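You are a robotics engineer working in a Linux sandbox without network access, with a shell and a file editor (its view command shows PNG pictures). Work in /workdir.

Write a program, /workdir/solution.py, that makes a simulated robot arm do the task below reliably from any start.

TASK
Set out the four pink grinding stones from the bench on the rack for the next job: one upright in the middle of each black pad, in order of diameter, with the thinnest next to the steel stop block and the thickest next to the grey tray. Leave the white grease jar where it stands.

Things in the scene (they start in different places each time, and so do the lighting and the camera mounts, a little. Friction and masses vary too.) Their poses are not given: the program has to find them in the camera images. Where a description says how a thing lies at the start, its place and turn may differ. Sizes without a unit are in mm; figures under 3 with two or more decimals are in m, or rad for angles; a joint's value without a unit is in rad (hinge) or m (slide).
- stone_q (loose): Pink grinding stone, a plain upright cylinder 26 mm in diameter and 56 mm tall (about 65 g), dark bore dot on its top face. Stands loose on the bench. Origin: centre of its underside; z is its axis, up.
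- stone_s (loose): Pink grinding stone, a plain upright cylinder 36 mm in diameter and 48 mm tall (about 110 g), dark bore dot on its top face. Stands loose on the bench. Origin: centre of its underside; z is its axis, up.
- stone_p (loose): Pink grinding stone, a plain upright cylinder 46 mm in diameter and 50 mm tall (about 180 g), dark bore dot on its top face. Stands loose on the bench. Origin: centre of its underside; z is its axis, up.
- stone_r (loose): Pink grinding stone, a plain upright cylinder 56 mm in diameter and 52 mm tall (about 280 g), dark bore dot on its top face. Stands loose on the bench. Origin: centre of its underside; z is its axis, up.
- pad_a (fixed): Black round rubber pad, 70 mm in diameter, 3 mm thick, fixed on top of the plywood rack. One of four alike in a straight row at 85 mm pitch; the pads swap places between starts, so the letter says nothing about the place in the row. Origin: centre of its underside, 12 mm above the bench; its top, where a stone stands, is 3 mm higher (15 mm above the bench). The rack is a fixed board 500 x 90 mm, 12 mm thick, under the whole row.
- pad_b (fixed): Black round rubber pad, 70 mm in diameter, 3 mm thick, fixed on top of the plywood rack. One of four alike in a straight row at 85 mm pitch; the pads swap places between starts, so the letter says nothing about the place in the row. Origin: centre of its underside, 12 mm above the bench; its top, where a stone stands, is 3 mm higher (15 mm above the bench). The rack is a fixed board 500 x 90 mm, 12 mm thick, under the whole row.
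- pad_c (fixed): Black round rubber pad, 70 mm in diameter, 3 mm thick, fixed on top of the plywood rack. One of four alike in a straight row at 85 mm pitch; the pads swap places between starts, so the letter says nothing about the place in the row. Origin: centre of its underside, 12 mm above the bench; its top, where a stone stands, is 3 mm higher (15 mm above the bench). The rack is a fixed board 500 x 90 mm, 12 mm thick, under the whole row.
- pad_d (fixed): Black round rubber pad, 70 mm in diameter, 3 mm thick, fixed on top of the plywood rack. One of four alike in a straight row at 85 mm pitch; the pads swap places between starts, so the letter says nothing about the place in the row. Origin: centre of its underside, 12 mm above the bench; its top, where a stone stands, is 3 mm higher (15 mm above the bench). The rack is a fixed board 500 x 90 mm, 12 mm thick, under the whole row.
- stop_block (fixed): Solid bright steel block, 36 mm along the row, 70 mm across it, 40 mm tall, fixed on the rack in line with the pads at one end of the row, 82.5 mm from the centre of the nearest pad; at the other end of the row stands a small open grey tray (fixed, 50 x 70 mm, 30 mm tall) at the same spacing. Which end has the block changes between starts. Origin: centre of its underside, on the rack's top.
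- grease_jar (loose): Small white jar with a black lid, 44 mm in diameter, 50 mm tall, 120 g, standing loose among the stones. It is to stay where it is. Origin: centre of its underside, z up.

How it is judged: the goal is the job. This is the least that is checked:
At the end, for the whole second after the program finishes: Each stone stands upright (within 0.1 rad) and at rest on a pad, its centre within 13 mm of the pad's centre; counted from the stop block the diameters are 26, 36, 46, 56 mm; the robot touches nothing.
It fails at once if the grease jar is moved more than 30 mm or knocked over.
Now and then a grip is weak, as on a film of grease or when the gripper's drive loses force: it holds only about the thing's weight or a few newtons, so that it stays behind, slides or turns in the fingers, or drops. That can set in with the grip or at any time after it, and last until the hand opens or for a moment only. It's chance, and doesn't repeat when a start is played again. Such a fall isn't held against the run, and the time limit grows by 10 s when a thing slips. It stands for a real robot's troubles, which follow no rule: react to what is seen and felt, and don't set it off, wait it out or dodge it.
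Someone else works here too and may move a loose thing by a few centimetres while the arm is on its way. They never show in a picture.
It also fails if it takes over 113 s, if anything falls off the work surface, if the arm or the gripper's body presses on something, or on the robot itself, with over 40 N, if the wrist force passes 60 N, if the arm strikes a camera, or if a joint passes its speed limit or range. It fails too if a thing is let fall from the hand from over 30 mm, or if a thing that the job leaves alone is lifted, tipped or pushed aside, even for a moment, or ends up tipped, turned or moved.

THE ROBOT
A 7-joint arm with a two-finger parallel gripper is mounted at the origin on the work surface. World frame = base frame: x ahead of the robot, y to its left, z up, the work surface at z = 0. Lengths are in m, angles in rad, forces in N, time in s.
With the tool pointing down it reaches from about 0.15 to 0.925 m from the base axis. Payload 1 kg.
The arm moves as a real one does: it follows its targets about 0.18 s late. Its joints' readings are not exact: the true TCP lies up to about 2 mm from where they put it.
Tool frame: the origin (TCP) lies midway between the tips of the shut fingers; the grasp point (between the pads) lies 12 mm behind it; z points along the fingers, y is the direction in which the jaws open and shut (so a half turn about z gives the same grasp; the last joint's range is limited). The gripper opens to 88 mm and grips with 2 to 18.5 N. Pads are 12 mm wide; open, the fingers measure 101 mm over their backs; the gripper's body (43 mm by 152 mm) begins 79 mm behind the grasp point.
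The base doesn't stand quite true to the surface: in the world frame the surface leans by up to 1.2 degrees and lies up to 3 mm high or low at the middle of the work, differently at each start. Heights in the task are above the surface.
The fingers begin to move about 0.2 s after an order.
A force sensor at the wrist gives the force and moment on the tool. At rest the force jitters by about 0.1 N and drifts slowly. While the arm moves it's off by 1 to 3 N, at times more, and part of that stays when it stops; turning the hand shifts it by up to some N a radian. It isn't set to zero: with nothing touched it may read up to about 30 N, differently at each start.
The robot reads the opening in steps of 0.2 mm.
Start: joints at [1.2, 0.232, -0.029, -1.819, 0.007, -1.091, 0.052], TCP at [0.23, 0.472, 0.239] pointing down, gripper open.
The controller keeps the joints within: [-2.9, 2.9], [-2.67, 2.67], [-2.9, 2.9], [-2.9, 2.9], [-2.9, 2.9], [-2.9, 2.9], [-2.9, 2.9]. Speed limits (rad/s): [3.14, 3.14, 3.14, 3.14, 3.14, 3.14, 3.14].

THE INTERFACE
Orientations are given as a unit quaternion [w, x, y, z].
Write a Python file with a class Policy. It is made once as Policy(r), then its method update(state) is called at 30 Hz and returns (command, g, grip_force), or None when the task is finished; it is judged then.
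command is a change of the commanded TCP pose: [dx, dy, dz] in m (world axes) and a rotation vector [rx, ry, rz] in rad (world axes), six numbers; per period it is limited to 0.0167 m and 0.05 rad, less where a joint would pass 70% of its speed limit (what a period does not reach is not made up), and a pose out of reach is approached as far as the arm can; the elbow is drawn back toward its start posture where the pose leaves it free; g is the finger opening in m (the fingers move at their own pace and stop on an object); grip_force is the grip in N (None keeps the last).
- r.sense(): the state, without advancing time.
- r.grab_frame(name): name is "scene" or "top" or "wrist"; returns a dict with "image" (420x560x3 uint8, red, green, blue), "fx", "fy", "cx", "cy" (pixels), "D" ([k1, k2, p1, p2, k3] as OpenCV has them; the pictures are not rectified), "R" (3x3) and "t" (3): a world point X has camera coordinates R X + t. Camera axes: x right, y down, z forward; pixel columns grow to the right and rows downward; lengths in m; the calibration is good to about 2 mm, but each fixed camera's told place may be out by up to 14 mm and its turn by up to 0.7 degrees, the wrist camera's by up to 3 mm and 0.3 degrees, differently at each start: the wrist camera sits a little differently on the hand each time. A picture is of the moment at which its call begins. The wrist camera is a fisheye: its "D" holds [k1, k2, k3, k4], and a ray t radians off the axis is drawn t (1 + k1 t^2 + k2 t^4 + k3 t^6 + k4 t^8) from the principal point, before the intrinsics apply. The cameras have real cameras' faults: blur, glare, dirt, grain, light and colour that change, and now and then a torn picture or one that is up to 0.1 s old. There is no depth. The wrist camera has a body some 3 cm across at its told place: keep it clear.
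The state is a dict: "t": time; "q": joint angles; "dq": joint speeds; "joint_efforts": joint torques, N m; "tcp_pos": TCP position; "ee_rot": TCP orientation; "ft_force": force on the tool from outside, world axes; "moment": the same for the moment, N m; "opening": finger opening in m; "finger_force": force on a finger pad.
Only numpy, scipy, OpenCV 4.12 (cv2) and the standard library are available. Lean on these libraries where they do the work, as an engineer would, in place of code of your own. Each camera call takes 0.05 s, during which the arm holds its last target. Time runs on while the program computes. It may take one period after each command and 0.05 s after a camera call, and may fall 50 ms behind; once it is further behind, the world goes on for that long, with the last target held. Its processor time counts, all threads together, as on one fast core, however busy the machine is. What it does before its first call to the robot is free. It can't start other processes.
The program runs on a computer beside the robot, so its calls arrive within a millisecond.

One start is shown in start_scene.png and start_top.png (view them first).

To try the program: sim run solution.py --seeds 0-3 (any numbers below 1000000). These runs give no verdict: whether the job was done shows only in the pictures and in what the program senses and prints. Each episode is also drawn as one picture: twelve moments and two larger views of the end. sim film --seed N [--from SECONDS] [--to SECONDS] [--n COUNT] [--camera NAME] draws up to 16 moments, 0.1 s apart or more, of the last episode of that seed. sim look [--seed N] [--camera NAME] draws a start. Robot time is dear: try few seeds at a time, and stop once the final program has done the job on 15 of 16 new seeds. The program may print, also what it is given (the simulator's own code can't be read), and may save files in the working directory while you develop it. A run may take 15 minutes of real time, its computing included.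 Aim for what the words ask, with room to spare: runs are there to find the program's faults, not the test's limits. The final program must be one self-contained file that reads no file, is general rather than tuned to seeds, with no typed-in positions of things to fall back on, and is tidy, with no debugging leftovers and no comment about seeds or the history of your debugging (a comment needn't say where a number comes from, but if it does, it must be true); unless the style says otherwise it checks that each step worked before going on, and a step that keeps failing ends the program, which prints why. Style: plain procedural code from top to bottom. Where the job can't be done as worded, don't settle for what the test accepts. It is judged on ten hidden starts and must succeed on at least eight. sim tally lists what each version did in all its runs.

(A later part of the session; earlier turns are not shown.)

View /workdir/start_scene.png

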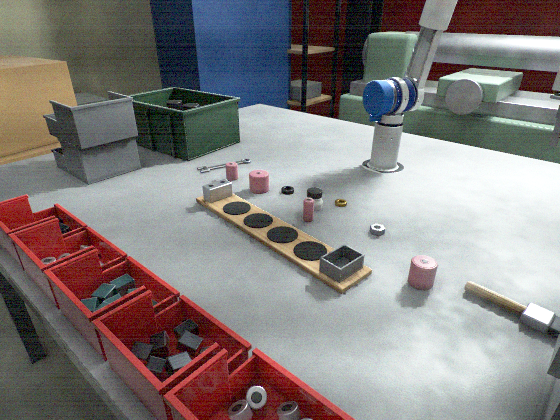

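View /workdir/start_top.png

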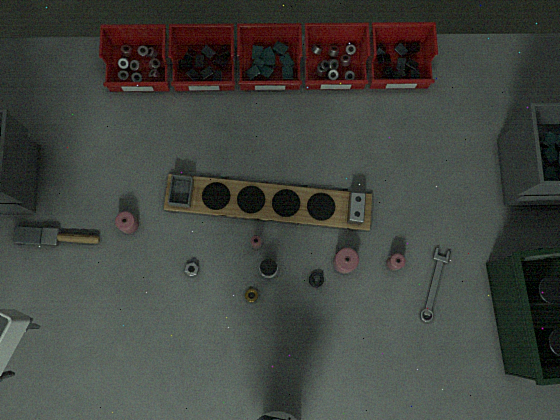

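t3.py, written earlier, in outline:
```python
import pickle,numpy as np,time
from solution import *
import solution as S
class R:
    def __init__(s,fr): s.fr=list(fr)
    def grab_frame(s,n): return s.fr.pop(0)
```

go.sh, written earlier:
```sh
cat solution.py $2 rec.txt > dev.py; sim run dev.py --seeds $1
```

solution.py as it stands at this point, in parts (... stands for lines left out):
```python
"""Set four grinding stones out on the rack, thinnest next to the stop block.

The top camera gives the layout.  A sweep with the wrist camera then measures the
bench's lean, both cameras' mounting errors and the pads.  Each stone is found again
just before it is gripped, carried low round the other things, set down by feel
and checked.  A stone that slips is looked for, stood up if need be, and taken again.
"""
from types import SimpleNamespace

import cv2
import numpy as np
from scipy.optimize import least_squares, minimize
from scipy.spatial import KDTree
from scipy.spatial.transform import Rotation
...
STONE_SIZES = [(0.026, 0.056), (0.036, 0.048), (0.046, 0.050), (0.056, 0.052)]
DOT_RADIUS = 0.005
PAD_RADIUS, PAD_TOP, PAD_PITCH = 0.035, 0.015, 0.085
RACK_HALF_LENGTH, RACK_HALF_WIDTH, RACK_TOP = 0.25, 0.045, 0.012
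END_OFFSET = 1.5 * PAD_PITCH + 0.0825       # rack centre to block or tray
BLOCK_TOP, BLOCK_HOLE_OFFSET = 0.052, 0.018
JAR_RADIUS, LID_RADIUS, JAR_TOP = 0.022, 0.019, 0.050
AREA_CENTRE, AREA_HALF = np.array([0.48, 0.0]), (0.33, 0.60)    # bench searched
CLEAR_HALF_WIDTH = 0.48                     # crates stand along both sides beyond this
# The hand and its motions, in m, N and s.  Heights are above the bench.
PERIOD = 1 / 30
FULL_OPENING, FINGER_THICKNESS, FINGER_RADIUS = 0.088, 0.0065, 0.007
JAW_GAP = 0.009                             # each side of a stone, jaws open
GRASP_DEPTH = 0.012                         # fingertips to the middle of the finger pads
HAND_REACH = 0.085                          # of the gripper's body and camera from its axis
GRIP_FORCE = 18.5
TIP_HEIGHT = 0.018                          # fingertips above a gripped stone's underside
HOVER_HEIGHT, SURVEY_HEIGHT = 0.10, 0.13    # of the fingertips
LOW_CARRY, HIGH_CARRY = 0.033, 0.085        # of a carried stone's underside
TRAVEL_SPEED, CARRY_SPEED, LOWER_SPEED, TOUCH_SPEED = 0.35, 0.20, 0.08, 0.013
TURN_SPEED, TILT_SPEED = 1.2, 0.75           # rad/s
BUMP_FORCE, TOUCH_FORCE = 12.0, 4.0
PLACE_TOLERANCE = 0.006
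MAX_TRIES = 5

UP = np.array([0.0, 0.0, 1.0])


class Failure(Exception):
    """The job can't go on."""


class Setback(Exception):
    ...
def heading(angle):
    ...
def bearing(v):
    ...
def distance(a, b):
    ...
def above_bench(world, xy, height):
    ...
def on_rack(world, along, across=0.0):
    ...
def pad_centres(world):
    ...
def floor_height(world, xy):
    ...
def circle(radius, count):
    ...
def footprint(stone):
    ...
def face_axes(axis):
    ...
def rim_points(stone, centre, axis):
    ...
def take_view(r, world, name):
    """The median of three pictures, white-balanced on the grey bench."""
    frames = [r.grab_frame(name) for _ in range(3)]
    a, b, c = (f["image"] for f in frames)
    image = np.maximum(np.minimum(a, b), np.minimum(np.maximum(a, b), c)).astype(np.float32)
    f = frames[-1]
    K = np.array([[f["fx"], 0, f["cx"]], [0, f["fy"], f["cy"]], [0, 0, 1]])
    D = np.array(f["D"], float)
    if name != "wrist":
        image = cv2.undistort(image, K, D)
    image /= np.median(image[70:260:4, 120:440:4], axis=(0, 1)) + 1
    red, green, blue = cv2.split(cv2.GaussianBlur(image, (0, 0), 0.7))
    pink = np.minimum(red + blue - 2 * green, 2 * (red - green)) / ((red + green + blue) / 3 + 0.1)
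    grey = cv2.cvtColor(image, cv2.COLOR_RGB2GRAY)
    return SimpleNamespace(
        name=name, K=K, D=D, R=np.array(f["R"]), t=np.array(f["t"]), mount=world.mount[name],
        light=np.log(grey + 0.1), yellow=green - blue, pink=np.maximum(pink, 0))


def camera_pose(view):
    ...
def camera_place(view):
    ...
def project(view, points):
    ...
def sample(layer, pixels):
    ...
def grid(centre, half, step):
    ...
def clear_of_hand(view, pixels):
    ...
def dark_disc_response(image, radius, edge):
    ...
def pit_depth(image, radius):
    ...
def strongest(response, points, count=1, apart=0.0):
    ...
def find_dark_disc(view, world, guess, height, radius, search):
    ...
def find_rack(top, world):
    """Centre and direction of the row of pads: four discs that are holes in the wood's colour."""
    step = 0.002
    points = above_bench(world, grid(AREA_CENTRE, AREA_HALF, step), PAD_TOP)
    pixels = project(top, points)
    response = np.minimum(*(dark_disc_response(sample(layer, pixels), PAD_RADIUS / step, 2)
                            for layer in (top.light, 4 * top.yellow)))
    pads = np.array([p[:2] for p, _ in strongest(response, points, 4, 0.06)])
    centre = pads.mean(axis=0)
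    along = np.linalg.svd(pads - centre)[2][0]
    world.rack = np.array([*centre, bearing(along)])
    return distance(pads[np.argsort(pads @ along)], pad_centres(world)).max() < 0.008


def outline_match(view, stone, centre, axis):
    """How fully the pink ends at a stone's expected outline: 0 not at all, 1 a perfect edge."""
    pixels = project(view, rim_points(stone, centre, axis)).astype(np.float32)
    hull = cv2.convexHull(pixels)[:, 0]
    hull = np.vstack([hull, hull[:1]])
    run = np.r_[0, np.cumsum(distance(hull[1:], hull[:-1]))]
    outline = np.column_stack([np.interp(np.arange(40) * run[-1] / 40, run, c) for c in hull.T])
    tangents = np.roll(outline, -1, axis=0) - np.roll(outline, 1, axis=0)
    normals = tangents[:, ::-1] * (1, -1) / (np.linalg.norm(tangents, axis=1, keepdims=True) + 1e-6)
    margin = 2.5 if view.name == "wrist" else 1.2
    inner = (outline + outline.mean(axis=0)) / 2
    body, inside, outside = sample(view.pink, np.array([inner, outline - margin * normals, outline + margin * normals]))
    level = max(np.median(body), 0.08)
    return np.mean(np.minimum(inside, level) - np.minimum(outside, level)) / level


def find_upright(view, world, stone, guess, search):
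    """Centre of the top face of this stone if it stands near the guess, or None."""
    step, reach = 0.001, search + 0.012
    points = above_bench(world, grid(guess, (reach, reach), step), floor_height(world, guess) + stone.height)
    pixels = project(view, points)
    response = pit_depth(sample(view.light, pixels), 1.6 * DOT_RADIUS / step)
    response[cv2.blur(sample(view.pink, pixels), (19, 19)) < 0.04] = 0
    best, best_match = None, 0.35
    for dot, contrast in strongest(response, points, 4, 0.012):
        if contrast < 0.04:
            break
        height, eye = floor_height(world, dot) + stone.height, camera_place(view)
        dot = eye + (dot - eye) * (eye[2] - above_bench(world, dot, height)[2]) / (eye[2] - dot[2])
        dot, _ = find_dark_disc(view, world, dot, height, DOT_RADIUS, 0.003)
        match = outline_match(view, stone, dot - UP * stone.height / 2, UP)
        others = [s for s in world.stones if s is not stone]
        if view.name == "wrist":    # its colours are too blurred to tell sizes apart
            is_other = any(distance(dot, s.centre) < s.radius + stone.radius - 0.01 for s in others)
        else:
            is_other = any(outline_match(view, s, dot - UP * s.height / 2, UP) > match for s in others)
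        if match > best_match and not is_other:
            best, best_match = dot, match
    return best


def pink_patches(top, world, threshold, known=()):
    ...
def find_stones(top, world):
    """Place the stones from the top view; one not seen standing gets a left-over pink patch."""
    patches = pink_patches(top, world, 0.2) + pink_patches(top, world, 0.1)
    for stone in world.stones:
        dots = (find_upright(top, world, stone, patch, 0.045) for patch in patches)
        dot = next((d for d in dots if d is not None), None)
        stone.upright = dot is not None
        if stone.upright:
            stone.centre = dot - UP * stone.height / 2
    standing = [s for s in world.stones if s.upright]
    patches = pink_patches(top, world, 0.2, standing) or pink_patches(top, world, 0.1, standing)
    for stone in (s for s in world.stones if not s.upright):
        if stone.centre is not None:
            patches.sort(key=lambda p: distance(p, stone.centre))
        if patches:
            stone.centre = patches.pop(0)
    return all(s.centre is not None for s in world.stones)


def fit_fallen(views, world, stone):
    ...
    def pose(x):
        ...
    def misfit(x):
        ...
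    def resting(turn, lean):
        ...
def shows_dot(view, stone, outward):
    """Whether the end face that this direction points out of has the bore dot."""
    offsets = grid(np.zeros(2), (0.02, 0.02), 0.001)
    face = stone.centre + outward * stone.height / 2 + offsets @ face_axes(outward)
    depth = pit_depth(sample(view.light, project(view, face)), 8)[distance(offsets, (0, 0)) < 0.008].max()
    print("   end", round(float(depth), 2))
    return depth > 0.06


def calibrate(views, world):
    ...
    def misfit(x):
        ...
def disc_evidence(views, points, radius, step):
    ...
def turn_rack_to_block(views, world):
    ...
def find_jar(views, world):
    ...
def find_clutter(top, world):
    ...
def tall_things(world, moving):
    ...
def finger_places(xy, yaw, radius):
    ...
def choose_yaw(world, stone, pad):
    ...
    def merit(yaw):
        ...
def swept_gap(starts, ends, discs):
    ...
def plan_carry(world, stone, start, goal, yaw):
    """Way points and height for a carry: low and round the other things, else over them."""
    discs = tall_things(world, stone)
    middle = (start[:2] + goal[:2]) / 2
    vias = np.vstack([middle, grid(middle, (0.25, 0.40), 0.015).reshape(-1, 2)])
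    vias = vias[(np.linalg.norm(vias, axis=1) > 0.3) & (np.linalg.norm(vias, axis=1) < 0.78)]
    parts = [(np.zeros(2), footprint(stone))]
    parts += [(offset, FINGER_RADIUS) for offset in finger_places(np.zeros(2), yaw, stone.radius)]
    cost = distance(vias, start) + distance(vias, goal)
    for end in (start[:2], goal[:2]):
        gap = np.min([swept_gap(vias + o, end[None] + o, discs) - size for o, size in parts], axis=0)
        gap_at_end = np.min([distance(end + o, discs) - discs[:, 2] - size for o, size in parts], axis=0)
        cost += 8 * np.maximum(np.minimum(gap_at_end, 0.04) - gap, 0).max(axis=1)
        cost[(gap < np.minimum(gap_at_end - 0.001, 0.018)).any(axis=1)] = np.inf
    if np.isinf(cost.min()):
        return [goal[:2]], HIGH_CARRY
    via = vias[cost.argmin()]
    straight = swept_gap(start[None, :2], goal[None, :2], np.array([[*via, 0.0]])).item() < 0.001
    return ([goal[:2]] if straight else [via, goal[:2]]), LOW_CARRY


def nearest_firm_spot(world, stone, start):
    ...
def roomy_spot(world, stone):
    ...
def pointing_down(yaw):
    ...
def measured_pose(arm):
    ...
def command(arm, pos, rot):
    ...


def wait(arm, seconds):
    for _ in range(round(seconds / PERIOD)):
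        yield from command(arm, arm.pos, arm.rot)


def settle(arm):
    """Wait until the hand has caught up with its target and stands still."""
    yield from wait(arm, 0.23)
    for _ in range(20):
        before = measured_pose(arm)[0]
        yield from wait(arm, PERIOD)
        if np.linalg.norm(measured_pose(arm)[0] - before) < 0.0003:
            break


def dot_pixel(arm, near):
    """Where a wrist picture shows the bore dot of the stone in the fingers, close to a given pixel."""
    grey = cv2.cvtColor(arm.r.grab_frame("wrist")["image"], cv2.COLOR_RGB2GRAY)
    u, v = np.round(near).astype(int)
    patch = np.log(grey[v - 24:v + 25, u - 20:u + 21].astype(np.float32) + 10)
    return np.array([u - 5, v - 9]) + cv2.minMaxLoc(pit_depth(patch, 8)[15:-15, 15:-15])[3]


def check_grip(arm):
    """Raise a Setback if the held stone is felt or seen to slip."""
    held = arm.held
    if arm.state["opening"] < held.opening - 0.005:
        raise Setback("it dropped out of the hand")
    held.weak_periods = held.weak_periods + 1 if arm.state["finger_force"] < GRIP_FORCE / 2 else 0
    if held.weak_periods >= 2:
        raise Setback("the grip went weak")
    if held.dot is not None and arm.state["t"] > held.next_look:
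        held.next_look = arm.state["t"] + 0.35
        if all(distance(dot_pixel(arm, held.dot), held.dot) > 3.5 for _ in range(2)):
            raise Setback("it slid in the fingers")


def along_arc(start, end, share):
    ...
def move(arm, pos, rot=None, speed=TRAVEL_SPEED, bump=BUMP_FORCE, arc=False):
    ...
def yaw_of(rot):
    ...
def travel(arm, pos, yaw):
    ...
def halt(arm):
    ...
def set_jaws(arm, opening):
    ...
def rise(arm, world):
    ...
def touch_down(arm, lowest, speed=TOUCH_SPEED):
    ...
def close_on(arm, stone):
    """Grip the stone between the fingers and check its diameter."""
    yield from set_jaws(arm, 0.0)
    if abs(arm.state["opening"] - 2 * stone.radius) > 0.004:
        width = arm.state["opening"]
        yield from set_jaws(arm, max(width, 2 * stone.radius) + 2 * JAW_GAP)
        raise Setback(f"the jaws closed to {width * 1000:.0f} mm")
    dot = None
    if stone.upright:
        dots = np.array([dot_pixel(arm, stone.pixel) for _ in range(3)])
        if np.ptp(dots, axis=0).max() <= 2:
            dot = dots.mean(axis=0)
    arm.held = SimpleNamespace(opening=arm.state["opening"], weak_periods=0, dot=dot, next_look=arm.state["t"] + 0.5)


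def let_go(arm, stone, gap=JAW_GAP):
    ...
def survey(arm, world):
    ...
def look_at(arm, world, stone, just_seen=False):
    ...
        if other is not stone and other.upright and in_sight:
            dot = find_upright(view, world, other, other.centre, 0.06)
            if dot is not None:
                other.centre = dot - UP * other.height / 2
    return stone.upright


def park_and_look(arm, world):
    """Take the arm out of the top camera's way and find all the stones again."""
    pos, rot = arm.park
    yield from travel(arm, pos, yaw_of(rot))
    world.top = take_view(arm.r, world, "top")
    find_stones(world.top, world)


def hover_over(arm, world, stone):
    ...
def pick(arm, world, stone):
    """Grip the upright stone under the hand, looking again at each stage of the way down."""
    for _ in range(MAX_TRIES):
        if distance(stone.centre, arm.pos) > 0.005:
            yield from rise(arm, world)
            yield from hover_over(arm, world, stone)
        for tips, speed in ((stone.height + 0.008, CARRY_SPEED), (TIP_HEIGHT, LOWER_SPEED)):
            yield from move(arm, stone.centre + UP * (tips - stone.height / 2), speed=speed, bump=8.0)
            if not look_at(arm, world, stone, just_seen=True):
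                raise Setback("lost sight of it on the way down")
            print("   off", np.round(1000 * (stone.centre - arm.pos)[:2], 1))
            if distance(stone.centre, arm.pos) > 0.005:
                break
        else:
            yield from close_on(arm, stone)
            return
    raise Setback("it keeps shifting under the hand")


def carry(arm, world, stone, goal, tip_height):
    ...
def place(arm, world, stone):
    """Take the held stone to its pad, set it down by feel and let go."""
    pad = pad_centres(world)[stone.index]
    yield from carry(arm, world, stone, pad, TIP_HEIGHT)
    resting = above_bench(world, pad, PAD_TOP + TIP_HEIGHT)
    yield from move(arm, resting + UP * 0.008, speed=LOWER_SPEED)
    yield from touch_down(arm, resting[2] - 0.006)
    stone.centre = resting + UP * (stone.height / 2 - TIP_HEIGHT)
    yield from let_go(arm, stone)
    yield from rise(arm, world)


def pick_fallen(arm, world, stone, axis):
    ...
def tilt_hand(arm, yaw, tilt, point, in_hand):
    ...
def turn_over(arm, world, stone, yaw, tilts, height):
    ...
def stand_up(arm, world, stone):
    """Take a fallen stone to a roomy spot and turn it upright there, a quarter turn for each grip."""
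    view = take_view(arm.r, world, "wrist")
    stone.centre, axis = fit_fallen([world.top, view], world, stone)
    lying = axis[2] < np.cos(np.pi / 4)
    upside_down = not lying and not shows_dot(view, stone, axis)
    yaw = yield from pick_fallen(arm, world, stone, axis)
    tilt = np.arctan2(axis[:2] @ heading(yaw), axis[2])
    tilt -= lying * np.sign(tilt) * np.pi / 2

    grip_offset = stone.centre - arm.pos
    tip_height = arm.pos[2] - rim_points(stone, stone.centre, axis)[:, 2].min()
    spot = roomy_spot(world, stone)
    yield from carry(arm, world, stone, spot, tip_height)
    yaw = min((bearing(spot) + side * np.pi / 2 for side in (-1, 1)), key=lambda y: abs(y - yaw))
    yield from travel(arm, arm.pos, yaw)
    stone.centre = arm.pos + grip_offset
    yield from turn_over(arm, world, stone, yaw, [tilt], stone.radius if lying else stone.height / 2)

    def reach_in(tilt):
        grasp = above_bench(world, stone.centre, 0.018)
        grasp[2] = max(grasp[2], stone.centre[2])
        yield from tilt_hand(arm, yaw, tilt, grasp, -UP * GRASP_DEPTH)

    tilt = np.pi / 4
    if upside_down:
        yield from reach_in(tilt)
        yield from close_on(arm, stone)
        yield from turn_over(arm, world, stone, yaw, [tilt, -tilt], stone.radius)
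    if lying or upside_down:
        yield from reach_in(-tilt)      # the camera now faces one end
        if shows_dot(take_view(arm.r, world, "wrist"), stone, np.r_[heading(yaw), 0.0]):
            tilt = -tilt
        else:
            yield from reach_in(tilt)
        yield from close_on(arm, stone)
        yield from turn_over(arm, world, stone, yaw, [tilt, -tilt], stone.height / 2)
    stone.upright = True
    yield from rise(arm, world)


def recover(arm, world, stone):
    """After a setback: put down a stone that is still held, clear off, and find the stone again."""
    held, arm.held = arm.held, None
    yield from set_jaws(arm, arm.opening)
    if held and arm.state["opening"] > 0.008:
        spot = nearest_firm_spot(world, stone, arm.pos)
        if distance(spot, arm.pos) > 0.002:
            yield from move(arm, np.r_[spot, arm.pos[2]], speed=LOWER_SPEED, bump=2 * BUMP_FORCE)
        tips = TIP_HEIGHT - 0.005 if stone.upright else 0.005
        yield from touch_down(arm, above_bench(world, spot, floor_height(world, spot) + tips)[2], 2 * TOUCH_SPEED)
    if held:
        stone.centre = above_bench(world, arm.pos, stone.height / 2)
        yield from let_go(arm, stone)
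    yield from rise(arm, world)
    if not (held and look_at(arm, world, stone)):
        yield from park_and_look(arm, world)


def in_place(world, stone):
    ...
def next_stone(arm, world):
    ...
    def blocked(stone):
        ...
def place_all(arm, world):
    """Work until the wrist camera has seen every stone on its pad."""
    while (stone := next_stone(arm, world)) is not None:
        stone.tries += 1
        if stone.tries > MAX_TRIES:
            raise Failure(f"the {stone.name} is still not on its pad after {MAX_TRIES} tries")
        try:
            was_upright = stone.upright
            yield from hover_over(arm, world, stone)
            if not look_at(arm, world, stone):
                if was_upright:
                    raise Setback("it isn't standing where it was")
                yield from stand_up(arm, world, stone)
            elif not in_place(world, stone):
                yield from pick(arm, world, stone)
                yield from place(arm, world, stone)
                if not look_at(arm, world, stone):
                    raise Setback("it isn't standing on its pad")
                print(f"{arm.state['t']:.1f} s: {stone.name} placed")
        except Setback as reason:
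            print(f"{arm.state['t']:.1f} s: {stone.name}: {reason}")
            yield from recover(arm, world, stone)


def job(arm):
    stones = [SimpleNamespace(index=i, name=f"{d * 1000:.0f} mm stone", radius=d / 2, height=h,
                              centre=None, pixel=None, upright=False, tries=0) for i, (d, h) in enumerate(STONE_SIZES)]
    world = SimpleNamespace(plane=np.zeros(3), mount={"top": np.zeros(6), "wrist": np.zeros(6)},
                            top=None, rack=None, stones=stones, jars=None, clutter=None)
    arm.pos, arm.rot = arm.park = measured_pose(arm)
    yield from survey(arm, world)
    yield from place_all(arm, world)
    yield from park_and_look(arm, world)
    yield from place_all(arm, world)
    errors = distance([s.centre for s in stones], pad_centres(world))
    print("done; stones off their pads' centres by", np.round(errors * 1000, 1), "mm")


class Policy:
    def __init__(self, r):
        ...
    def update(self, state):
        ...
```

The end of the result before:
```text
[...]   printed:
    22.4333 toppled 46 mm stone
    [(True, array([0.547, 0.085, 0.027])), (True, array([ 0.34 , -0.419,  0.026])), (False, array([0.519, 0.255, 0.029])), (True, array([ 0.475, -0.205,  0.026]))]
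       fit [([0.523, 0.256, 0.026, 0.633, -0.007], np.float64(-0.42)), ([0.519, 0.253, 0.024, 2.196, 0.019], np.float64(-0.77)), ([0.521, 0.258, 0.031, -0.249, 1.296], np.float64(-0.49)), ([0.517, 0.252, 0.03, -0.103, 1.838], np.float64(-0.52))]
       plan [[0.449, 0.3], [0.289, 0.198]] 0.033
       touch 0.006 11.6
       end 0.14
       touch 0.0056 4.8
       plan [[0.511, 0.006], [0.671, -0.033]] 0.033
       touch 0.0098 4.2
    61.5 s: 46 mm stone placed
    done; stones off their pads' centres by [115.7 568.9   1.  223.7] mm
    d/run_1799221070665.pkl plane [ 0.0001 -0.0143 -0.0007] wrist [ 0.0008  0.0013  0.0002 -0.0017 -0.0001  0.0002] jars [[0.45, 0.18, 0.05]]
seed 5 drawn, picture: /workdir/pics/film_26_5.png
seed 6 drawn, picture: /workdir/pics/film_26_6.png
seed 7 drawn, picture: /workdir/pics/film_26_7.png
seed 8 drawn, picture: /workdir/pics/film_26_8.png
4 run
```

```bash
cd /workdir; python3 - <<'E'
exec(open('ed.py').read())
between("    pads = np.array([p[:2] for p, _ in strongest(response","def outline_match",'''    best = 0.0
    for (a, _), (b, _) in permutations(strongest(response, points, 6, 0.06), 2):
        for first in range(3) if abs(distance(a, b) - PAD_PITCH) < 0.006 else ():
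            row = a + np.outer(np.arange(4) - first, b - a)
            score = sum(response[distance(points, pad) < 0.006].max(initial=0) for pad in row)
            if score > best:
                best, world.rack = score, np.r_[row.mean(axis=0)[:2], bearing(b - a)]
    return best > 1.0


''')
rep("from types import","from itertools import permutations\nfrom types import")
rep('''    vias = vias[(np.linalg.norm(vias, axis=1) > 0.3) & (np.linalg.norm(vias, axis=1) < 0.78)]
''','''    reach = np.linalg.norm(vias, axis=1)
    vias = vias[(reach > 0.3) & (reach < 0.78) & (np.abs(vias[:, 1]) < CLEAR_HALF_WIDTH - HAND_REACH)]
''')
save()
import pickle,numpy as np
log,fr,w=pickle.load(open('d/run_1799221070665.pkl','rb'))
print([(round(s['t'],1),int(np.abs(s['dq']).argmax())) for s in log if np.abs(s['dq']).max()>1.9][::3])
E
rm d/run_*; sh go.sh 10-17 | grep -v "off \[\|plan "
```

```text
[(49.7, 6), (49.8, 6), (49.9, 6), (50.0, 6)]
seed 10: ran (64.06 s, 1.91 s of it while the program computed)
  peaks (forces smoothed over 0.04 s; joint_speed as a share of its limit): {'wrist_N': 6.79, 'joint_speed': 0.44}
  printed:
       touch 0.0076 5.2
    22.0 s: 36 mm stone placed
       touch 0.0074 5.4
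    33.8 s: 46 mm stone placed
       touch 0.0078 4.7
    46.0 s: 56 mm stone placed
       touch 0.0082 4.7
    59.1 s: 26 mm stone placed
    done; stones off their pads' centres by [1.1 2.1 2.1 1.5] mm
    d/run_1799221206150.pkl plane [-0.0004 -0.0176  0.0071] wrist [ 0.0003 -0.0021 -0.0041 -0.0023  0.0009  0.0002] jars [[0.408, 0.285, 0.053]]
seed 11: ran (67.96 s, 1.82 s of it while the program computed)
  peaks (forces smoothed over 0.04 s; joint_speed as a share of its limit): {'wrist_N': 6.58, 'joint_speed': 0.44}
  printed:
       touch 0.007 4.5
    21.4 s: 46 mm stone placed
       touch 0.0088 5.3
    33.0 s: 26 mm stone placed
       touch 0.0069 4.1
    45.4 s: 36 mm stone placed
       touch 0.0066 4.5
    62.2 s: 56 mm stone placed
    done; stones off their pads' centres by [1.2 2.8 1.5 1.7] mm
    d/run_1799221210319.pkl plane [-0.0036  0.0024 -0.0099] wrist [-0.0002  0.0024 -0.0007  0.0005  0.0008  0.0017] jars [[0.429, -0.015, 0.046]]
seed 12: ran (65.38 s, 1.92 s of it while the program computed)
  peaks (forces smoothed over 0.04 s; joint_speed as a share of its limit): {'wrist_N': 7.11, 'joint_speed': 0.47}
  printed:
       touch 0.0076 5.7
    21.8 s: 26 mm stone placed
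       touch 0.0061 4.9
    36.1 s: 56 mm stone placed
       touch 0.0073 5.3
    48.0 s: 46 mm stone placed
       touch 0.0091 4.2
    60.4 s: 36 mm stone placed
    done; stones off their pads' centres by [1.7 0.9 1.9 1.6] mm
    d/run_1799221211636.pkl plane [ 0.0009  0.0052 -0.0105] wrist [ 0.0006 -0.0036 -0.0014 -0.0001 -0.0014 -0.0012] jars [[0.453, 0.036, 0.05]]
seed 13: ran (64.04 s, 2.12 s of it while the program computed)
  peaks (forces smoothed over 0.04 s; joint_speed as a share of its limit): {'wrist_N': 6.86, 'joint_speed': 0.4}; upsets: ['stone_q was moved 32 mm at 3.4 s']
  printed:
       touch 0.0066 5.2
    23.4 s: 56 mm stone placed
       touch 0.0067 4.1
    34.2 s: 26 mm stone placed
       touch 0.0075 6.1
    45.6 s: 46 mm stone placed
       touch 0.0071 5.5
    59.2 s: 36 mm stone placed
    done; stones off their pads' centres by [1.4 1.4 1.3 1.8] mm
    d/run_1799221204722.pkl plane [ 0.001  -0.0149  0.0069] wrist [ 0.0011  0.001  -0.0011  0.0009 -0.0007 -0.0004] jars [[0.477, -0.132, 0.05]]
seed 14: ran (70.29 s, 2.04 s of it while the program computed)
  peaks (forces smoothed over 0.04 s; joint_speed as a share of its limit): {'wrist_N': 12.5, 'joint_speed': 0.39}
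  printed:
       touch 0.0075 5.0
    24.2 s: 56 mm stone placed
       touch 0.0083 5.3
    34.5 s: 46 mm stone placed
    38.8 s: 26 mm stone: the grip went weak
       touch 0.0076 7.9
       touch 0.0087 5.2
    50.3 s: 26 mm stone placed
       touch 0.0072 5.3
    65.1 s: 36 mm stone placed
    done; stones off their pads' centres by [1.2 1.8 2.  1.9] mm
    d/run_1799221329418.pkl plane [-0.0002  0.0008 -0.0123] wrist [ 0.0001 -0.0029 -0.0022  0.0003 -0.0001  0.0001] jars [[0.483, 0.171, 0.048]]
seed 15: ran (69.93 s, 1.81 s of it while the program computed)
  peaks (forces smoothed over 0.04 s; joint_speed as a share of its limit): {'wrist_N': 7.07, 'joint_speed': 0.39}
  printed:
    16.5 s: 36 mm stone: the grip went weak
       touch 0.0062 0.3
       touch 0.008 5.3
    27.9 s: 36 mm stone placed
       touch 0.0088 5.3
    39.5 s: 26 mm stone placed
       touch 0.0089 5.3
    52.2 s: 46 mm stone placed
       touch 0.0085 4.5
    65.2 s: 56 mm stone placed
    done; stones off their pads' centres by [0.7 1.2 1.2 1.9] mm
    d/run_1799221324373.pkl plane [-0.0016 -0.0036  0.0129] wrist [ 0.0002 -0.0028 -0.0017 -0.0027 -0.0008  0.0005] jars [[0.423, 0.165, 0.051]]
seed 16: ran (60.15 s, 1.92 s of it while the program computed)
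  peaks (forces smoothed over 0.04 s; joint_speed as a share of its limit): {'wrist_N': 7.52, 'joint_speed': 0.5}; upsets: ['stone_q was moved 20 mm at 3.2 s']
  printed:
       touch 0.0081 5.3
    21.3 s: 26 mm stone placed
       touch 0.0074 4.6
    32.9 s: 36 mm stone placed
       touch 0.0072 5.8
    43.7 s: 46 mm stone placed
       touch 0.0084 5.9
    55.3 s: 56 mm stone placed
    done; stones off their pads' centres by [0.9 2.  2.3 1.6] mm
    d/run_1799221313824.pkl plane [ 0.0029 -0.0136 -0.0082] wrist [-0.0006  0.0012 -0.001  -0.0013  0.0009 -0.0008] jars [[0.465, -0.168, 0.054]]
seed 17: ran (67.45 s, 2.02 s of it while the program computed)
  peaks (forces smoothed over 0.04 s; joint_speed as a share of its limit): {'wrist_N': 6.59, 'joint_speed': 0.49}
  printed:
       touch 0.0076 4.1
    21.3 s: 26 mm stone placed
       touch 0.0084 6.2
    33.3 s: 56 mm stone placed
       touch 0.0066 4.1
    44.9 s: 36 mm stone placed
    49.6 s: 46 mm stone: the grip went weak
       touch 0.0059 0.9
       touch 0.0082 5.3
    62.2 s: 46 mm stone placed
    done; stones off their pads' centres by [1.1 1.9 1.  1.8] mm
    d/run_1799221329860.pkl plane [ 0.0014 -0.0062  0.0125] wrist [ 0.0024 -0.0005 -0.0005 -0.0008 -0.0021 -0.0014] jars [[0.426, 0.303, 0.056]]
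seed 10 drawn, picture: /workdir/pics/film_34_10.png
seed 11 drawn, picture: /workdir/pics/film_34_11.png
seed 12 drawn, picture: /workdir/pics/film_34_12.png
seed 13 drawn, picture: /workdir/pics/film_34_13.png
seed 14 drawn, picture: /workdir/pics/film_34_14.png
seed 15 drawn, picture: /workdir/pics/film_34_15.png
seed 16 drawn, picture: /workdir/pics/film_34_16.png
seed 17 drawn, picture: /workdir/pics/film_34_17.png
8 run
```

```bash
cd /workdir; cat > drop.txt <<'E'


_P0 = Policy
class Policy(_P0):
    t0 = None; n = 0; seen = None
    def update(s, st):
        if s.t0 is not None and st['t'] - s.t0 < 0.8: st = dict(st, finger_force=18.5)
        out = _P0.update(s, st)
        if out is None: return None
        a = s.arm
        if a.held and a.held.dot is not None and s.n < 2 and (s.t0 is None or st['t'] > s.t0 + 16):
            w = _W[0]
            across = abs((st['tcp_pos'][:2] - w.rack[:2]) @ heading(w.rack[2] + np.pi / 2))
            lim = (0.065, 0.09, 0.05, 0.11)[(int(w.rack[0] * 1000) + s.n) % 4]
            if across < lim and np.abs(st['dq']).max() > 0.1 and st['tcp_pos'][2] > 0.04:
                s.t0 = st['t']; s.n += 1; s.g = st['opening'] + 0.0015
                print('INJECT', round(st['t'], 1), round(st['opening'], 3), round(across, 3))
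        if s.t0 is not None and st['t'] - s.t0 < 0.2 and out[1] == 0: out = (out[0], s.g, out[2])
        return out
E
sh go.sh 20-23 drop.txt | grep -v "off \[\|plan "
```

```text
seed 20: ran (113.54 s, 2.34 s of it while the program computed)
  peaks (forces smoothed over 0.04 s; joint_speed as a share of its limit): {'wrist_N': 32.97, 'joint_speed': 0.49}; upsets: ['stone_q was moved 26 mm at 1.6 s']
  printed:
    INJECT 19.3 0.056 0.063
    20.1 s: 56 mm stone: the hand bumped into something
       touch 0.0263 5.8
       touch 0.0076 4.1
    34.5 s: 56 mm stone placed
    INJECT 42.6 0.026 0.087
    43.0 s: 26 mm stone: it slid in the fingers
       fit [([0.346, 0.011, 0.015, 1.601, -0.018], np.float64(-0.79)), ([0.345, 0.011, 0.016, 1.613, 0.037], np.float64(-0.79)), ([0.345, 0.012, 0.028, 4.688, 0.703], np.float64(-0.65)), ([0.345, 0.017, 0.029, 0.04, 1.592], np.float64(-0.25))]
       touch 0.0089 11.6
       end 0.04
       touch 0.0053 5.1
       touch 0.01 4.9
    88.3 s: 26 mm stone placed
       touch 0.0086 5.0
    98.7 s: 36 mm stone placed
       touch 0.0083 5.6
    d/run_1799221526716.pkl plane [ 0.0007  0.0019 -0.0121] wrist [ 0.0006 -0.0017 -0.0026 -0.0001 -0.0005 -0.0001] jars [[0.444, 0.111, 0.049]]
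seed 21: ran (113.62 s, 2.69 s of it while the program computed)
  peaks (forces smoothed over 0.04 s; joint_speed as a share of its limit): {'wrist_N': 18.17, 'joint_speed': 0.49}
  printed:
    INJECT 19.8 0.036 0.088
    20.3 s: 36 mm stone: it slid in the fingers
       fit [([0.53, 0.184, 0.021, 0.03, 0.151], np.float64(-0.69)), ([0.53, 0.184, 0.022, 3.152, -0.157], np.float64(-0.69)), ([0.529, 0.184, 0.029, 3.312, 0.989], np.float64(-0.63)), ([0.534, 0.184, 0.024, 0.001, 1.569], np.float64(-0.52))]
    31.3 s: 36 mm stone: the grip went weak
       touch 0.0095 8.2
       fit [([0.54, 0.214, 0.019, 0.013, 0.066], np.float64(-0.72)), ([0.54, 0.214, 0.019, 3.158, -0.067], np.float64(-0.72)), ([0.538, 0.213, 0.029, -0.119, 0.969], np.float64(-0.6)), ([0.544, 0.214, 0.024, 0.06, 1.6], np.float64(-0.5))]
       touch 0.0078 5.0
       end -0.04
       touch 0.0057 5.3
    INJECT 73.8 0.036 0.049
    74.6 s: 36 mm stone: it slid in the fingers
       touch 0.0237 6.5
       touch 0.0075 5.3
    89.1 s: 26 mm stone placed
       touch 0.0068 5.0
    101.6 s: 56 mm stone placed
    d/run_1799221519783.pkl plane [ 0.0019 -0.023  -0.0084] wrist [ 0.0008  0.0022 -0.0025 -0.0006 -0.0017 -0.0007] jars [[0.483, 0.171, 0.05]]
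seed 22: ran (113.6 s, 2.22 s of it while the program computed)
  peaks (forces smoothed over 0.04 s; joint_speed as a share of its limit): {'wrist_N': 11.54, 'joint_speed': 0.44}
  printed:
    INJECT 18.6 0.046 0.087
    19.1 s: 46 mm stone: it dropped out of the hand
       fit [([0.552, 0.054, 0.021, 0.026, 0.049], np.float64(-0.73)), ([0.552, 0.054, 0.021, 3.156, -0.045], np.float64(-0.73)), ([0.552, 0.054, 0.025, -0.101, 1.456], np.float64(-0.64)), ([0.552, 0.054, 0.024, -0.32, 1.477], np.float64(-0.64))]
       touch 0.0073 4.4
       end 0.03
       touch 0.0063 4.6
    INJECT 58.6 0.046 0.047
    59.1 s: 46 mm stone: it dropped out of the hand
       touch 0.0241 4.1
       touch 0.0066 4.9
    69.1 s: 46 mm stone placed
       touch 0.0074 4.4
    81.9 s: 26 mm stone placed
       touch 0.0058 5.7
    95.9 s: 56 mm stone placed
       touch 0.0076 5.7
    109.3 s: 36 mm stone placed
    d/run_1799221524557.pkl plane [-0.0015 -0.0133 -0.0051] wrist [ 0.0022  0.001  -0.0054 -0.      0.0002  0.0011] jars [[0.489, 0.189, 0.047]]
seed 23: ran (113.59 s, 2.91 s of it while the program computed)
  peaks (forces smoothed over 0.04 s; joint_speed as a share of its limit): {'wrist_N': 20.35, 'joint_speed': 0.48}; upsets: ['stone_q was moved 27 mm at 3.0 s']
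  printed:
    INJECT 15.9 0.026 0.084
    16.2 s: 26 mm stone: it slid in the fingers
       touch 0.0386 9.6
       touch 0.0081 4.8
    27.0 s: 26 mm stone placed
    INJECT 33.2 0.036 0.05
    33.8 s: 36 mm stone: it slid in the fingers
       touch 0.0242 4.9
       touch 0.0081 4.6
    48.9 s: 56 mm stone placed
    57.0 s: 46 mm stone: it slid in the fingers
       touch 0.0052 0.3
       touch 0.0107 5.6
    72.1 s: 46 mm stone placed
       fit [([0.613, 0.129, 0.017, 0.076, -0.055], np.float64(-0.41)), ([0.603, 0.12, 0.019, 2.102, 0.147], np.float64(-0.27)), ([0.608, 0.129, 0.032, -0.054, 0.857], np.float64(-0.44)), ([0.616, 0.127, 0.045, -0.479, 1.523], np.float64(-0.44))]
       end -0.21
       touch 0.0029 0.2
    91.8 s: 26 mm stone: the jaws closed to 21 mm
       fit [([0.425, 0.201, 0.016, 1.967, 0.01], np.float64(-0.83)), ([0.425, 0.202, 0.016, 1.964, 0.013], np.float64(-0.83)), ([0.424, 0.199, 0.03, 2.107, 0.781], np.float64(-0.67)), ([0.427, 0.208, 0.031, 0.296, 1.394], np.float64(-0.39))]
       touch 0.0091 8.7
       end 0.26
    d/run_1799221529606.pkl plane [ 0.003  -0.0059 -0.0109] wrist [-0.001   0.0005 -0.0001 -0.0003  0.0002 -0.0013] jars [[0.477, -0.135, 0.055]]
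seed 20 drawn, picture: /workdir/pics/film_38_20.png
seed 21 drawn, picture: /workdir/pics/film_38_21.png
seed 22 drawn, picture: /workdir/pics/film_38_22.png
seed 23 drawn, picture: /workdir/pics/film_38_23.png
4 run
```

```bash
cd /workdir; python3 - <<'E'
import pickle,numpy as np,cv2
rows=[]
log,fr,w=pickle.load(open('d/run_1799221529606.pkl','rb'))
tops=[f for f in fr if f['name']=='top'][::3]; print([f['time'] for f in tops])
r1=[cv2.resize(cv2.imdecode(f['image'],1)[130:290,130:370,::-1],None,fx=2.5,fy=2.5,interpolation=cv2.INTER_CUBIC) for f in tops][:3]
ws=[f for f in fr if f['name']=='wrist']
r2=[cv2.resize(cv2.imdecode(min(ws,key=lambda f:abs(f['time']-t))['image'],1)[170:290,225:345,::-1],(300,300),interpolation=cv2.INTER_CUBIC) for t in (27,33.5,37,48.9,57,80)]
r3=[]
for n in ('1799221526716','1799221519783','1799221524557','1799221529606'):
  log,fr,w=pickle.load(open(f'd/run_{n}.pkl','rb'))
  for f in fr[::1]:
    if f['name']=='wrist' and f['R'][2][2]>-0.6 and (not r3 or abs(f['time']-last)>1):
      last=f['time']; r3.append(cv2.resize(cv2.imdecode(f['image'],1)[190:290,235:335,::-1],(300,300),interpolation=cv2.INTER_CUBIC))
r3=(r3+[r3[0]*0]*6)[:6]
cv2.imwrite('m.png',np.vstack([np.hstack(r1),np.hstack(r2),np.hstack(r3)]))
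E
```

View /workdir/m.png

```text
[0.0, 75.3083, 96.3417]
```

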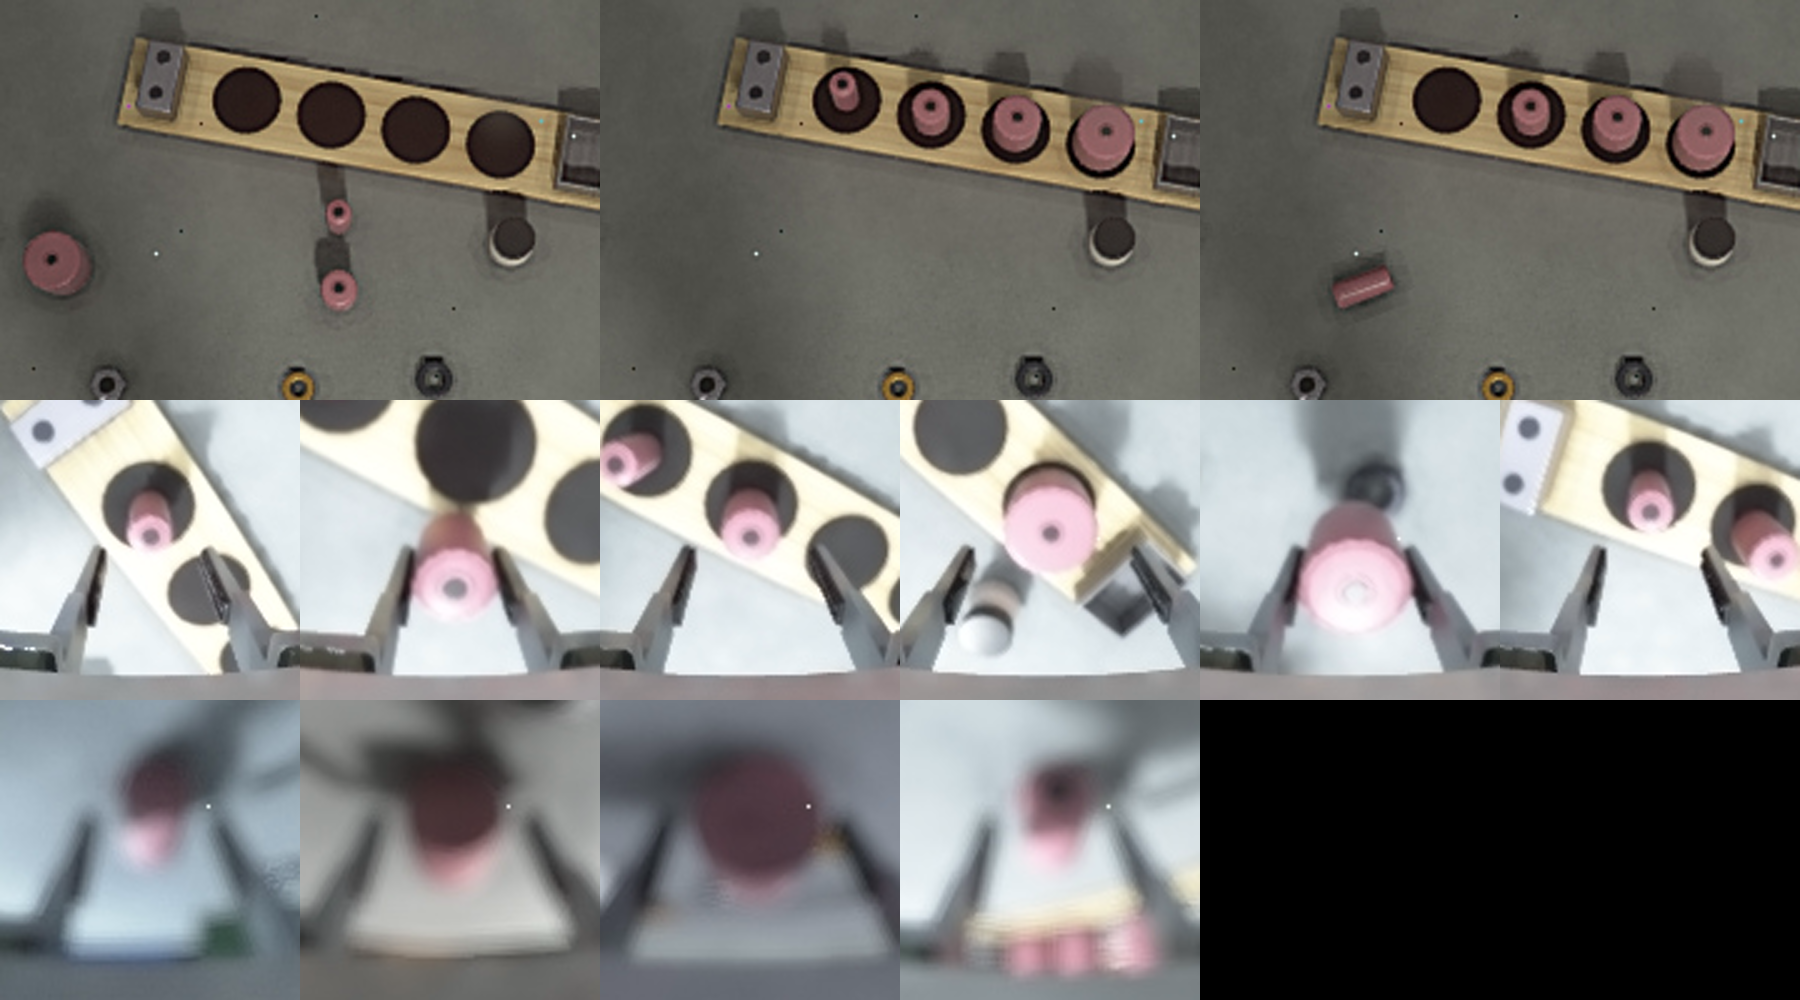

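```bash
cd /workdir; cat > t5.py <<'E'
from t3 import *
log,fr,w=pickle.load(open('d/run_1799221529606.pkl','rb'))
for f in fr: f['image']=cv2.imdecode(f['image'],1)
pads=pad_centres(w)
for s,p in zip(w.stones,pads): s.centre=above_bench(w,p,.015+s.height/2)
out=[]
for name,t in (('top',75.3),('wrist',27),('wrist',78),('wrist',79.5)):
    i=[j for j,f in enumerate(fr) if f['name']==name and f['time']>t-.1][0]
    v=take_view(R(fr[i:]),w,name); s=w.stones[0]
    print(name,fr[i]['time'],[round(float(outline_match(v,x,x.centre,UP)),2) for x in w.stones],find_upright(v,w,s,s.centre,.06))
    u,vv=project(v,s.centre).astype(int); sl=np.s_[vv-30:vv+30,u-30:u+30]
    out.append(np.vstack([cv2.resize(fr[i]['image'][sl][:,:,::-1],(360,360)),cv2.cvtColor(cv2.resize(np.clip(v.pink[sl]*300,0,255).astype(np.uint8),(360,360)),cv2.COLOR_GRAY2BGR)]))
cv2.imwrite('m.png',np.hstack(out))
E
python3 t5.py
```

View /workdir/m.png

```text
top 75.3083 [0.23, 0.27, 0.34, 0.55] None
wrist 27.0083 [0.53, 0.05, -0.02, 0.01] [0.6125 0.1277 0.0718]
wrist 78.225 [0.52, 0.52, 0.47, 0.42] [0.6128 0.1285 0.0718]
wrist 99.3083 [0.04, 0.51, 0.58, 0.56] None
```

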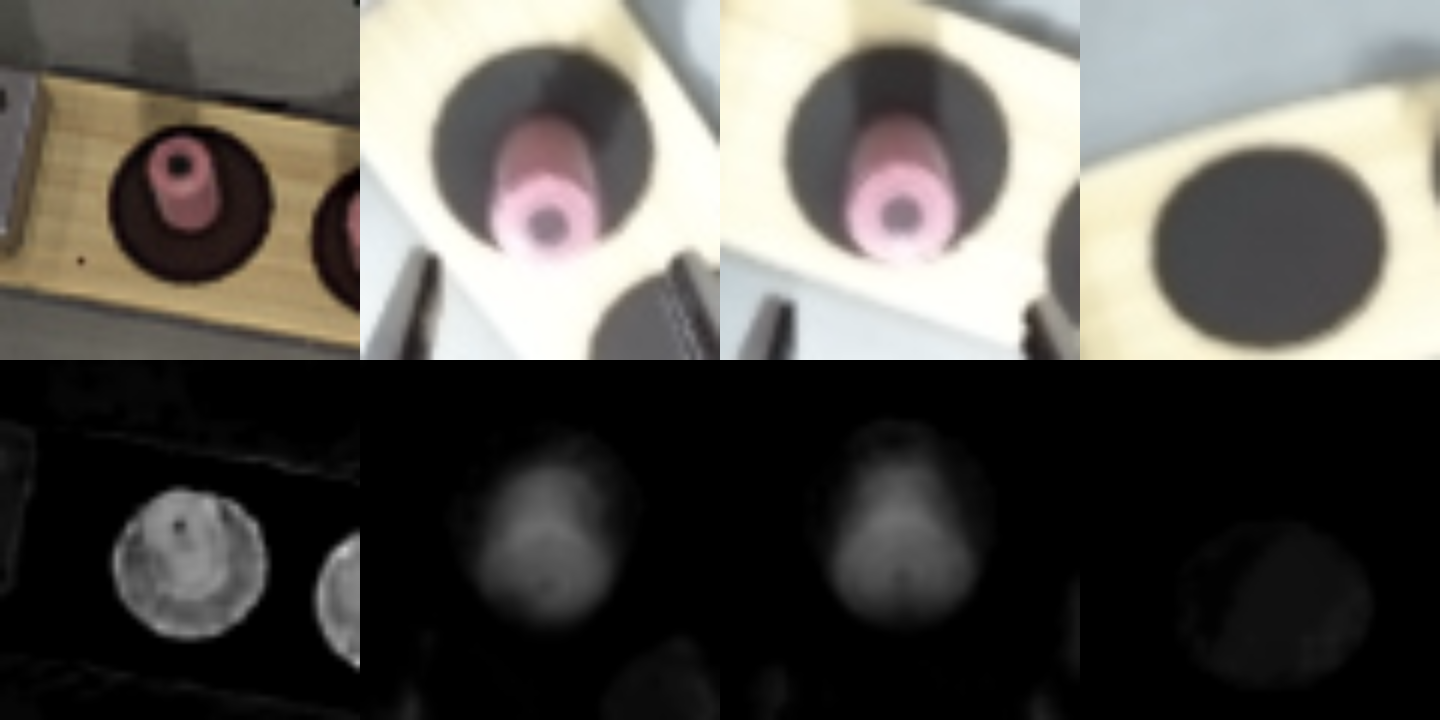

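```bash
cd /workdir; python3 - <<'E'
exec(open('ed.py').read())
rep('''    pink = np.minimum(red + blue - 2 * green, 2 * (red - green)) / ((red + green + blue) / 3 + 0.1)
''','''    pink = np.minimum(red + blue - 2 * green, 2 * (red - green)) / np.maximum((red + green + blue) / 3, 0.8)
    pink *= np.clip((red - 0.35) / 0.4, 0, 1)   # black things can pick up a red sheen
''')
rep("is_other = any(distance(dot, s.centre) <","is_other = any(s.upright and distance(dot, s.centre) <")
rep("TIP_HEIGHT = 0.018                          # fingertips above a gripped stone's underside","GRIP_OVERLAP = 0.026                        # fingertips below a gripped stone's top")
rep("TRAVEL_SPEED, CARRY_SPEED, LOWER_SPEED, TOUCH_SPEED = 0.35,","TRAVEL_SPEED, CARRY_SPEED, LOWER_SPEED, TOUCH_SPEED = 0.42,")
rep("((stone.height + 0.008, CARRY_SPEED), (TIP_HEIGHT, LOWER_SPEED))","((0.008, CARRY_SPEED), (-GRIP_OVERLAP, LOWER_SPEED))")
rep("stone.centre + UP * (tips - stone.height / 2)","stone.centre + UP * (stone.height / 2 + tips)")
rep('''    yield from carry(arm, world, stone, pad, TIP_HEIGHT)
    resting = above_bench(world, pad, PAD_TOP + TIP_HEIGHT)
''','''    yield from carry(arm, world, stone, pad, stone.height - GRIP_OVERLAP)
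    resting = above_bench(world, pad, PAD_TOP + stone.height - GRIP_OVERLAP)
''')
rep("stone.centre = resting + UP * (stone.height / 2 - TIP_HEIGHT)","stone.centre = above_bench(world, pad, PAD_TOP + stone.height / 2)")
rep("tips = TIP_HEIGHT - 0.005 if stone.upright else 0.005","tips = stone.height - GRIP_OVERLAP - 0.005 if stone.upright else 0.005")
rep('''        cost[(gap <''','''        run = end + np.linspace(0, 1, 10)[:, None, None] * (vias - end)
        cost += distance(vias, end) * np.mean(floor_height(world, run) > 0, axis=0)     # keep over flat bench
        cost[(gap <''')
between("def settle","def check_grip",'''def settle(arm):
    """Wait until the hand has caught up with its target and stands still."""
    yield from wait(arm, 0.23)
    for _ in range(20):
        pos, rot = measured_pose(arm)
        yield from wait(arm, PERIOD)
        new_pos, new_rot = measured_pose(arm)
        if np.linalg.norm(new_pos - pos) < 0.0003 and (new_rot * rot.inv()).magnitude() < 0.003:
            break


def dot_shift(arm, expected):
    """How far from an expected pixel a wrist picture shows the held stone's dot; 0 if glare hides it."""
    grey = cv2.cvtColor(arm.r.grab_frame("wrist")["image"], cv2.COLOR_RGB2GRAY)
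    u, v = np.round(expected).astype(int)
    patch = np.log(grey[v - 33:v + 25, u - 20:u + 21].astype(np.float32) + 10)
    _, depth, _, pixel = cv2.minMaxLoc(pit_depth(patch, 8)[15:-15, 15:-15])
    return np.array([u - 5, v - 18]) + pixel - expected if depth > 0.07 else np.zeros(2)


''')
rep("distance(dot_pixel(arm, held.dot), held.dot) > 3.5","np.linalg.norm(dot_shift(arm, held.dot)) > 3.5")
rep('''        dots = np.array([dot_pixel(arm, stone.pixel) for _ in range(3)])
        if np.ptp(dots, axis=0).max() <= 2:
            dot = dots.mean(axis=0)
''','''        shift = np.median([dot_shift(arm, stone.pixel) for _ in range(3)], axis=0)
        if np.linalg.norm(shift) < 6:
            dot = stone.pixel + shift
''')
rep("held.next_look = arm.state[\"t\"] + 0.35","held.next_look = arm.state[\"t\"] + 0.3")
rep('''def park_and_look''','''def look_twice(arm, world, stone):
    """Look at a stone from above, and once more from aside in case glare or dirt hid its dot."""
    if not look_at(arm, world, stone):
        aside = arm.pos[:2] + 0.07 * (AREA_CENTRE - arm.pos[:2]) / max(distance(AREA_CENTRE, arm.pos), 0.01)
        yield from move(arm, above_bench(world, aside - 0.03 * heading(yaw_of(arm.rot)), HOVER_HEIGHT))
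        look_at(arm, world, stone)
    return stone.upright


def park_and_look''')
rep('''        aside = arm.pos[:2] + 0.07 * (AREA_CENTRE - arm.pos[:2]) / max(distance(AREA_CENTRE, arm.pos), 0.01)
        yield from move(arm, above_bench(world, aside - 0.03 * heading(yaw_of(arm.rot)), HOVER_HEIGHT))
''','''        sides = arm.pos[:2] + 0.07 * heading(yaw_of(arm.rot) + np.array([-2.4, 2.4])).T
        aside = min(sides, key=lambda xy: distance(xy, AREA_CENTRE))
        yield from move(arm, above_bench(world, aside, HOVER_HEIGHT))
''')
rep('''            if not look_at(arm, world, stone):
                if was_upright:''','''            if not (yield from look_twice(arm, world, stone)):
                if was_upright:''')
rep('''                if not look_at(arm, world, stone):
                    raise Setback("it isn't standing on''','''                if not (yield from look_twice(arm, world, stone)):
                    raise Setback("it isn't standing on''')
rep('''    upside_down = not lying and not shows_dot(view, stone, axis)
''','''    upside_down = not lying and stone.slipped and not shows_dot(view, stone, axis)
    if axis[2] > 0.98 and not upside_down:
        stone.upright = True
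        return
''')
rep('''    if held:
        stone.centre =''','''    if held:
        stone.slipped = True
        stone.centre =''')
rep("upright=False, tries=0)","upright=False, slipped=False, tries=0)")
rep("pit_depth(sample(view.light, project(view, face)), 8)","pit_depth(sample(view.light, project(view, face)), 9)")
rep("depth > 0.06","depth > 0.08")
rep('''    yield from park_and_look(arm, world)
    yield from place_all(arm, world)
''','''    if arm.state["t"] < LAST_CHECK_BEFORE:
        yield from park_and_look(arm, world)
        yield from place_all(arm, world)
''')
rep("MAX_TRIES = 5\n","MAX_TRIES = 5\nLAST_CHECK_BEFORE = 100.0                   # later than this there's no time for the closing check\n")
save()
E
cat > t6.py <<'E'
from t3 import *
import glob
for p in sorted(glob.glob('d/run*')):
    log,fr,w=pickle.load(open(p,'rb'))
    tops=[i for i,f in enumerate(fr) if f['name']=='top'][::3]
    def V(i,w):
        x=[dict(f,image=cv2.imdecode(f['image'],1)) for f in fr[i:i+3]]; return take_view(R(x),w,x[0]['name'])
    out=[]
    for i in (tops[0],tops[-1]):
        v=V(i,w); find_stones(v,w); out.append([round(float(outline_match(v,s,s.centre,UP)),2) if s.upright else None for s in w.stones])
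    # wrist looks taken in threes with the jaws open over a stone
    find_stones(V(tops[0],w),w); c0=[s.centre for s in w.stones]; m=[]
    i=21
    while i<len(fr)-2:
        if fr[i]['name']=='wrist' and fr[i]['time']==fr[i+2]['time']:
            st=min(log,key=lambda s:abs(s['t']-fr[i]['time']))
            if st['g']>0:
                k=int(round((st['g']-.044)/.01)); s=w.stones[k]; v=V(i,w)
                for o in w.stones: o.upright=False
                d=find_upright(v,w,s,st['tcp_pos'],.04); m.append(None if d is None else round(float(outline_match(v,s,d-UP*s.height/2,UP)),2))
            i+=3
        else: i+=1
    print(p[-10:],out,'wrist',min([x for x in m if x]),m.count(None),len(m))
E
python3 t6.py
```

```text
204722.pkl [[0.82, 0.67, 0.68, 0.69], [0.82, 0.84, 0.83, 0.74]] wrist 0.53 2 12
206150.pkl [[0.83, 0.74, 0.84, 0.82], [0.89, 0.88, 0.84, 0.83]] wrist 0.55 3 12
210319.pkl [[0.81, 0.68, 0.76, 0.7], [0.83, 0.82, 0.85, 0.86]] wrist 0.53 3 12
211636.pkl [[0.79, 0.78, 0.83, 0.62], [0.8, 0.77, 0.77, 0.77]] wrist 0.52 1 12
313824.pkl [[0.84, 0.74, 0.75, 0.64], [0.83, 0.88, 0.82, 0.79]] wrist 0.55 3 12
324373.pkl [[0.87, 0.75, 0.79, 0.6], [0.86, 0.81, 0.77, 0.74]] wrist 0.52 2 15
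329418.pkl [[0.84, 0.65, 0.74, 0.77], [0.91, 0.86, 0.82, 0.8]] wrist 0.54 2 15
329860.pkl [[0.78, 0.73, 0.76, 0.71], [0.85, 0.86, 0.83, 0.78]] wrist 0.54 3 15
519783.pkl [[0.82, 0.63, 0.7, 0.79], [0.81, None, 0.73, 0.78]] wrist 0.47 8 20
524557.pkl [[0.82, 0.58, 0.71, 0.72], [0.84, 0.59, None, 0.68]] wrist 0.56 7 21
526716.pkl [[0.82, 0.75, 0.79, 0.78], [None, 0.77, 0.78, 0.68]] wrist 0.56 7 20
529606.pkl [[0.81, 0.79, 0.71, 0.71], [None, 0.88, 0.86, 0.77]] wrist 0.45 4 22
```

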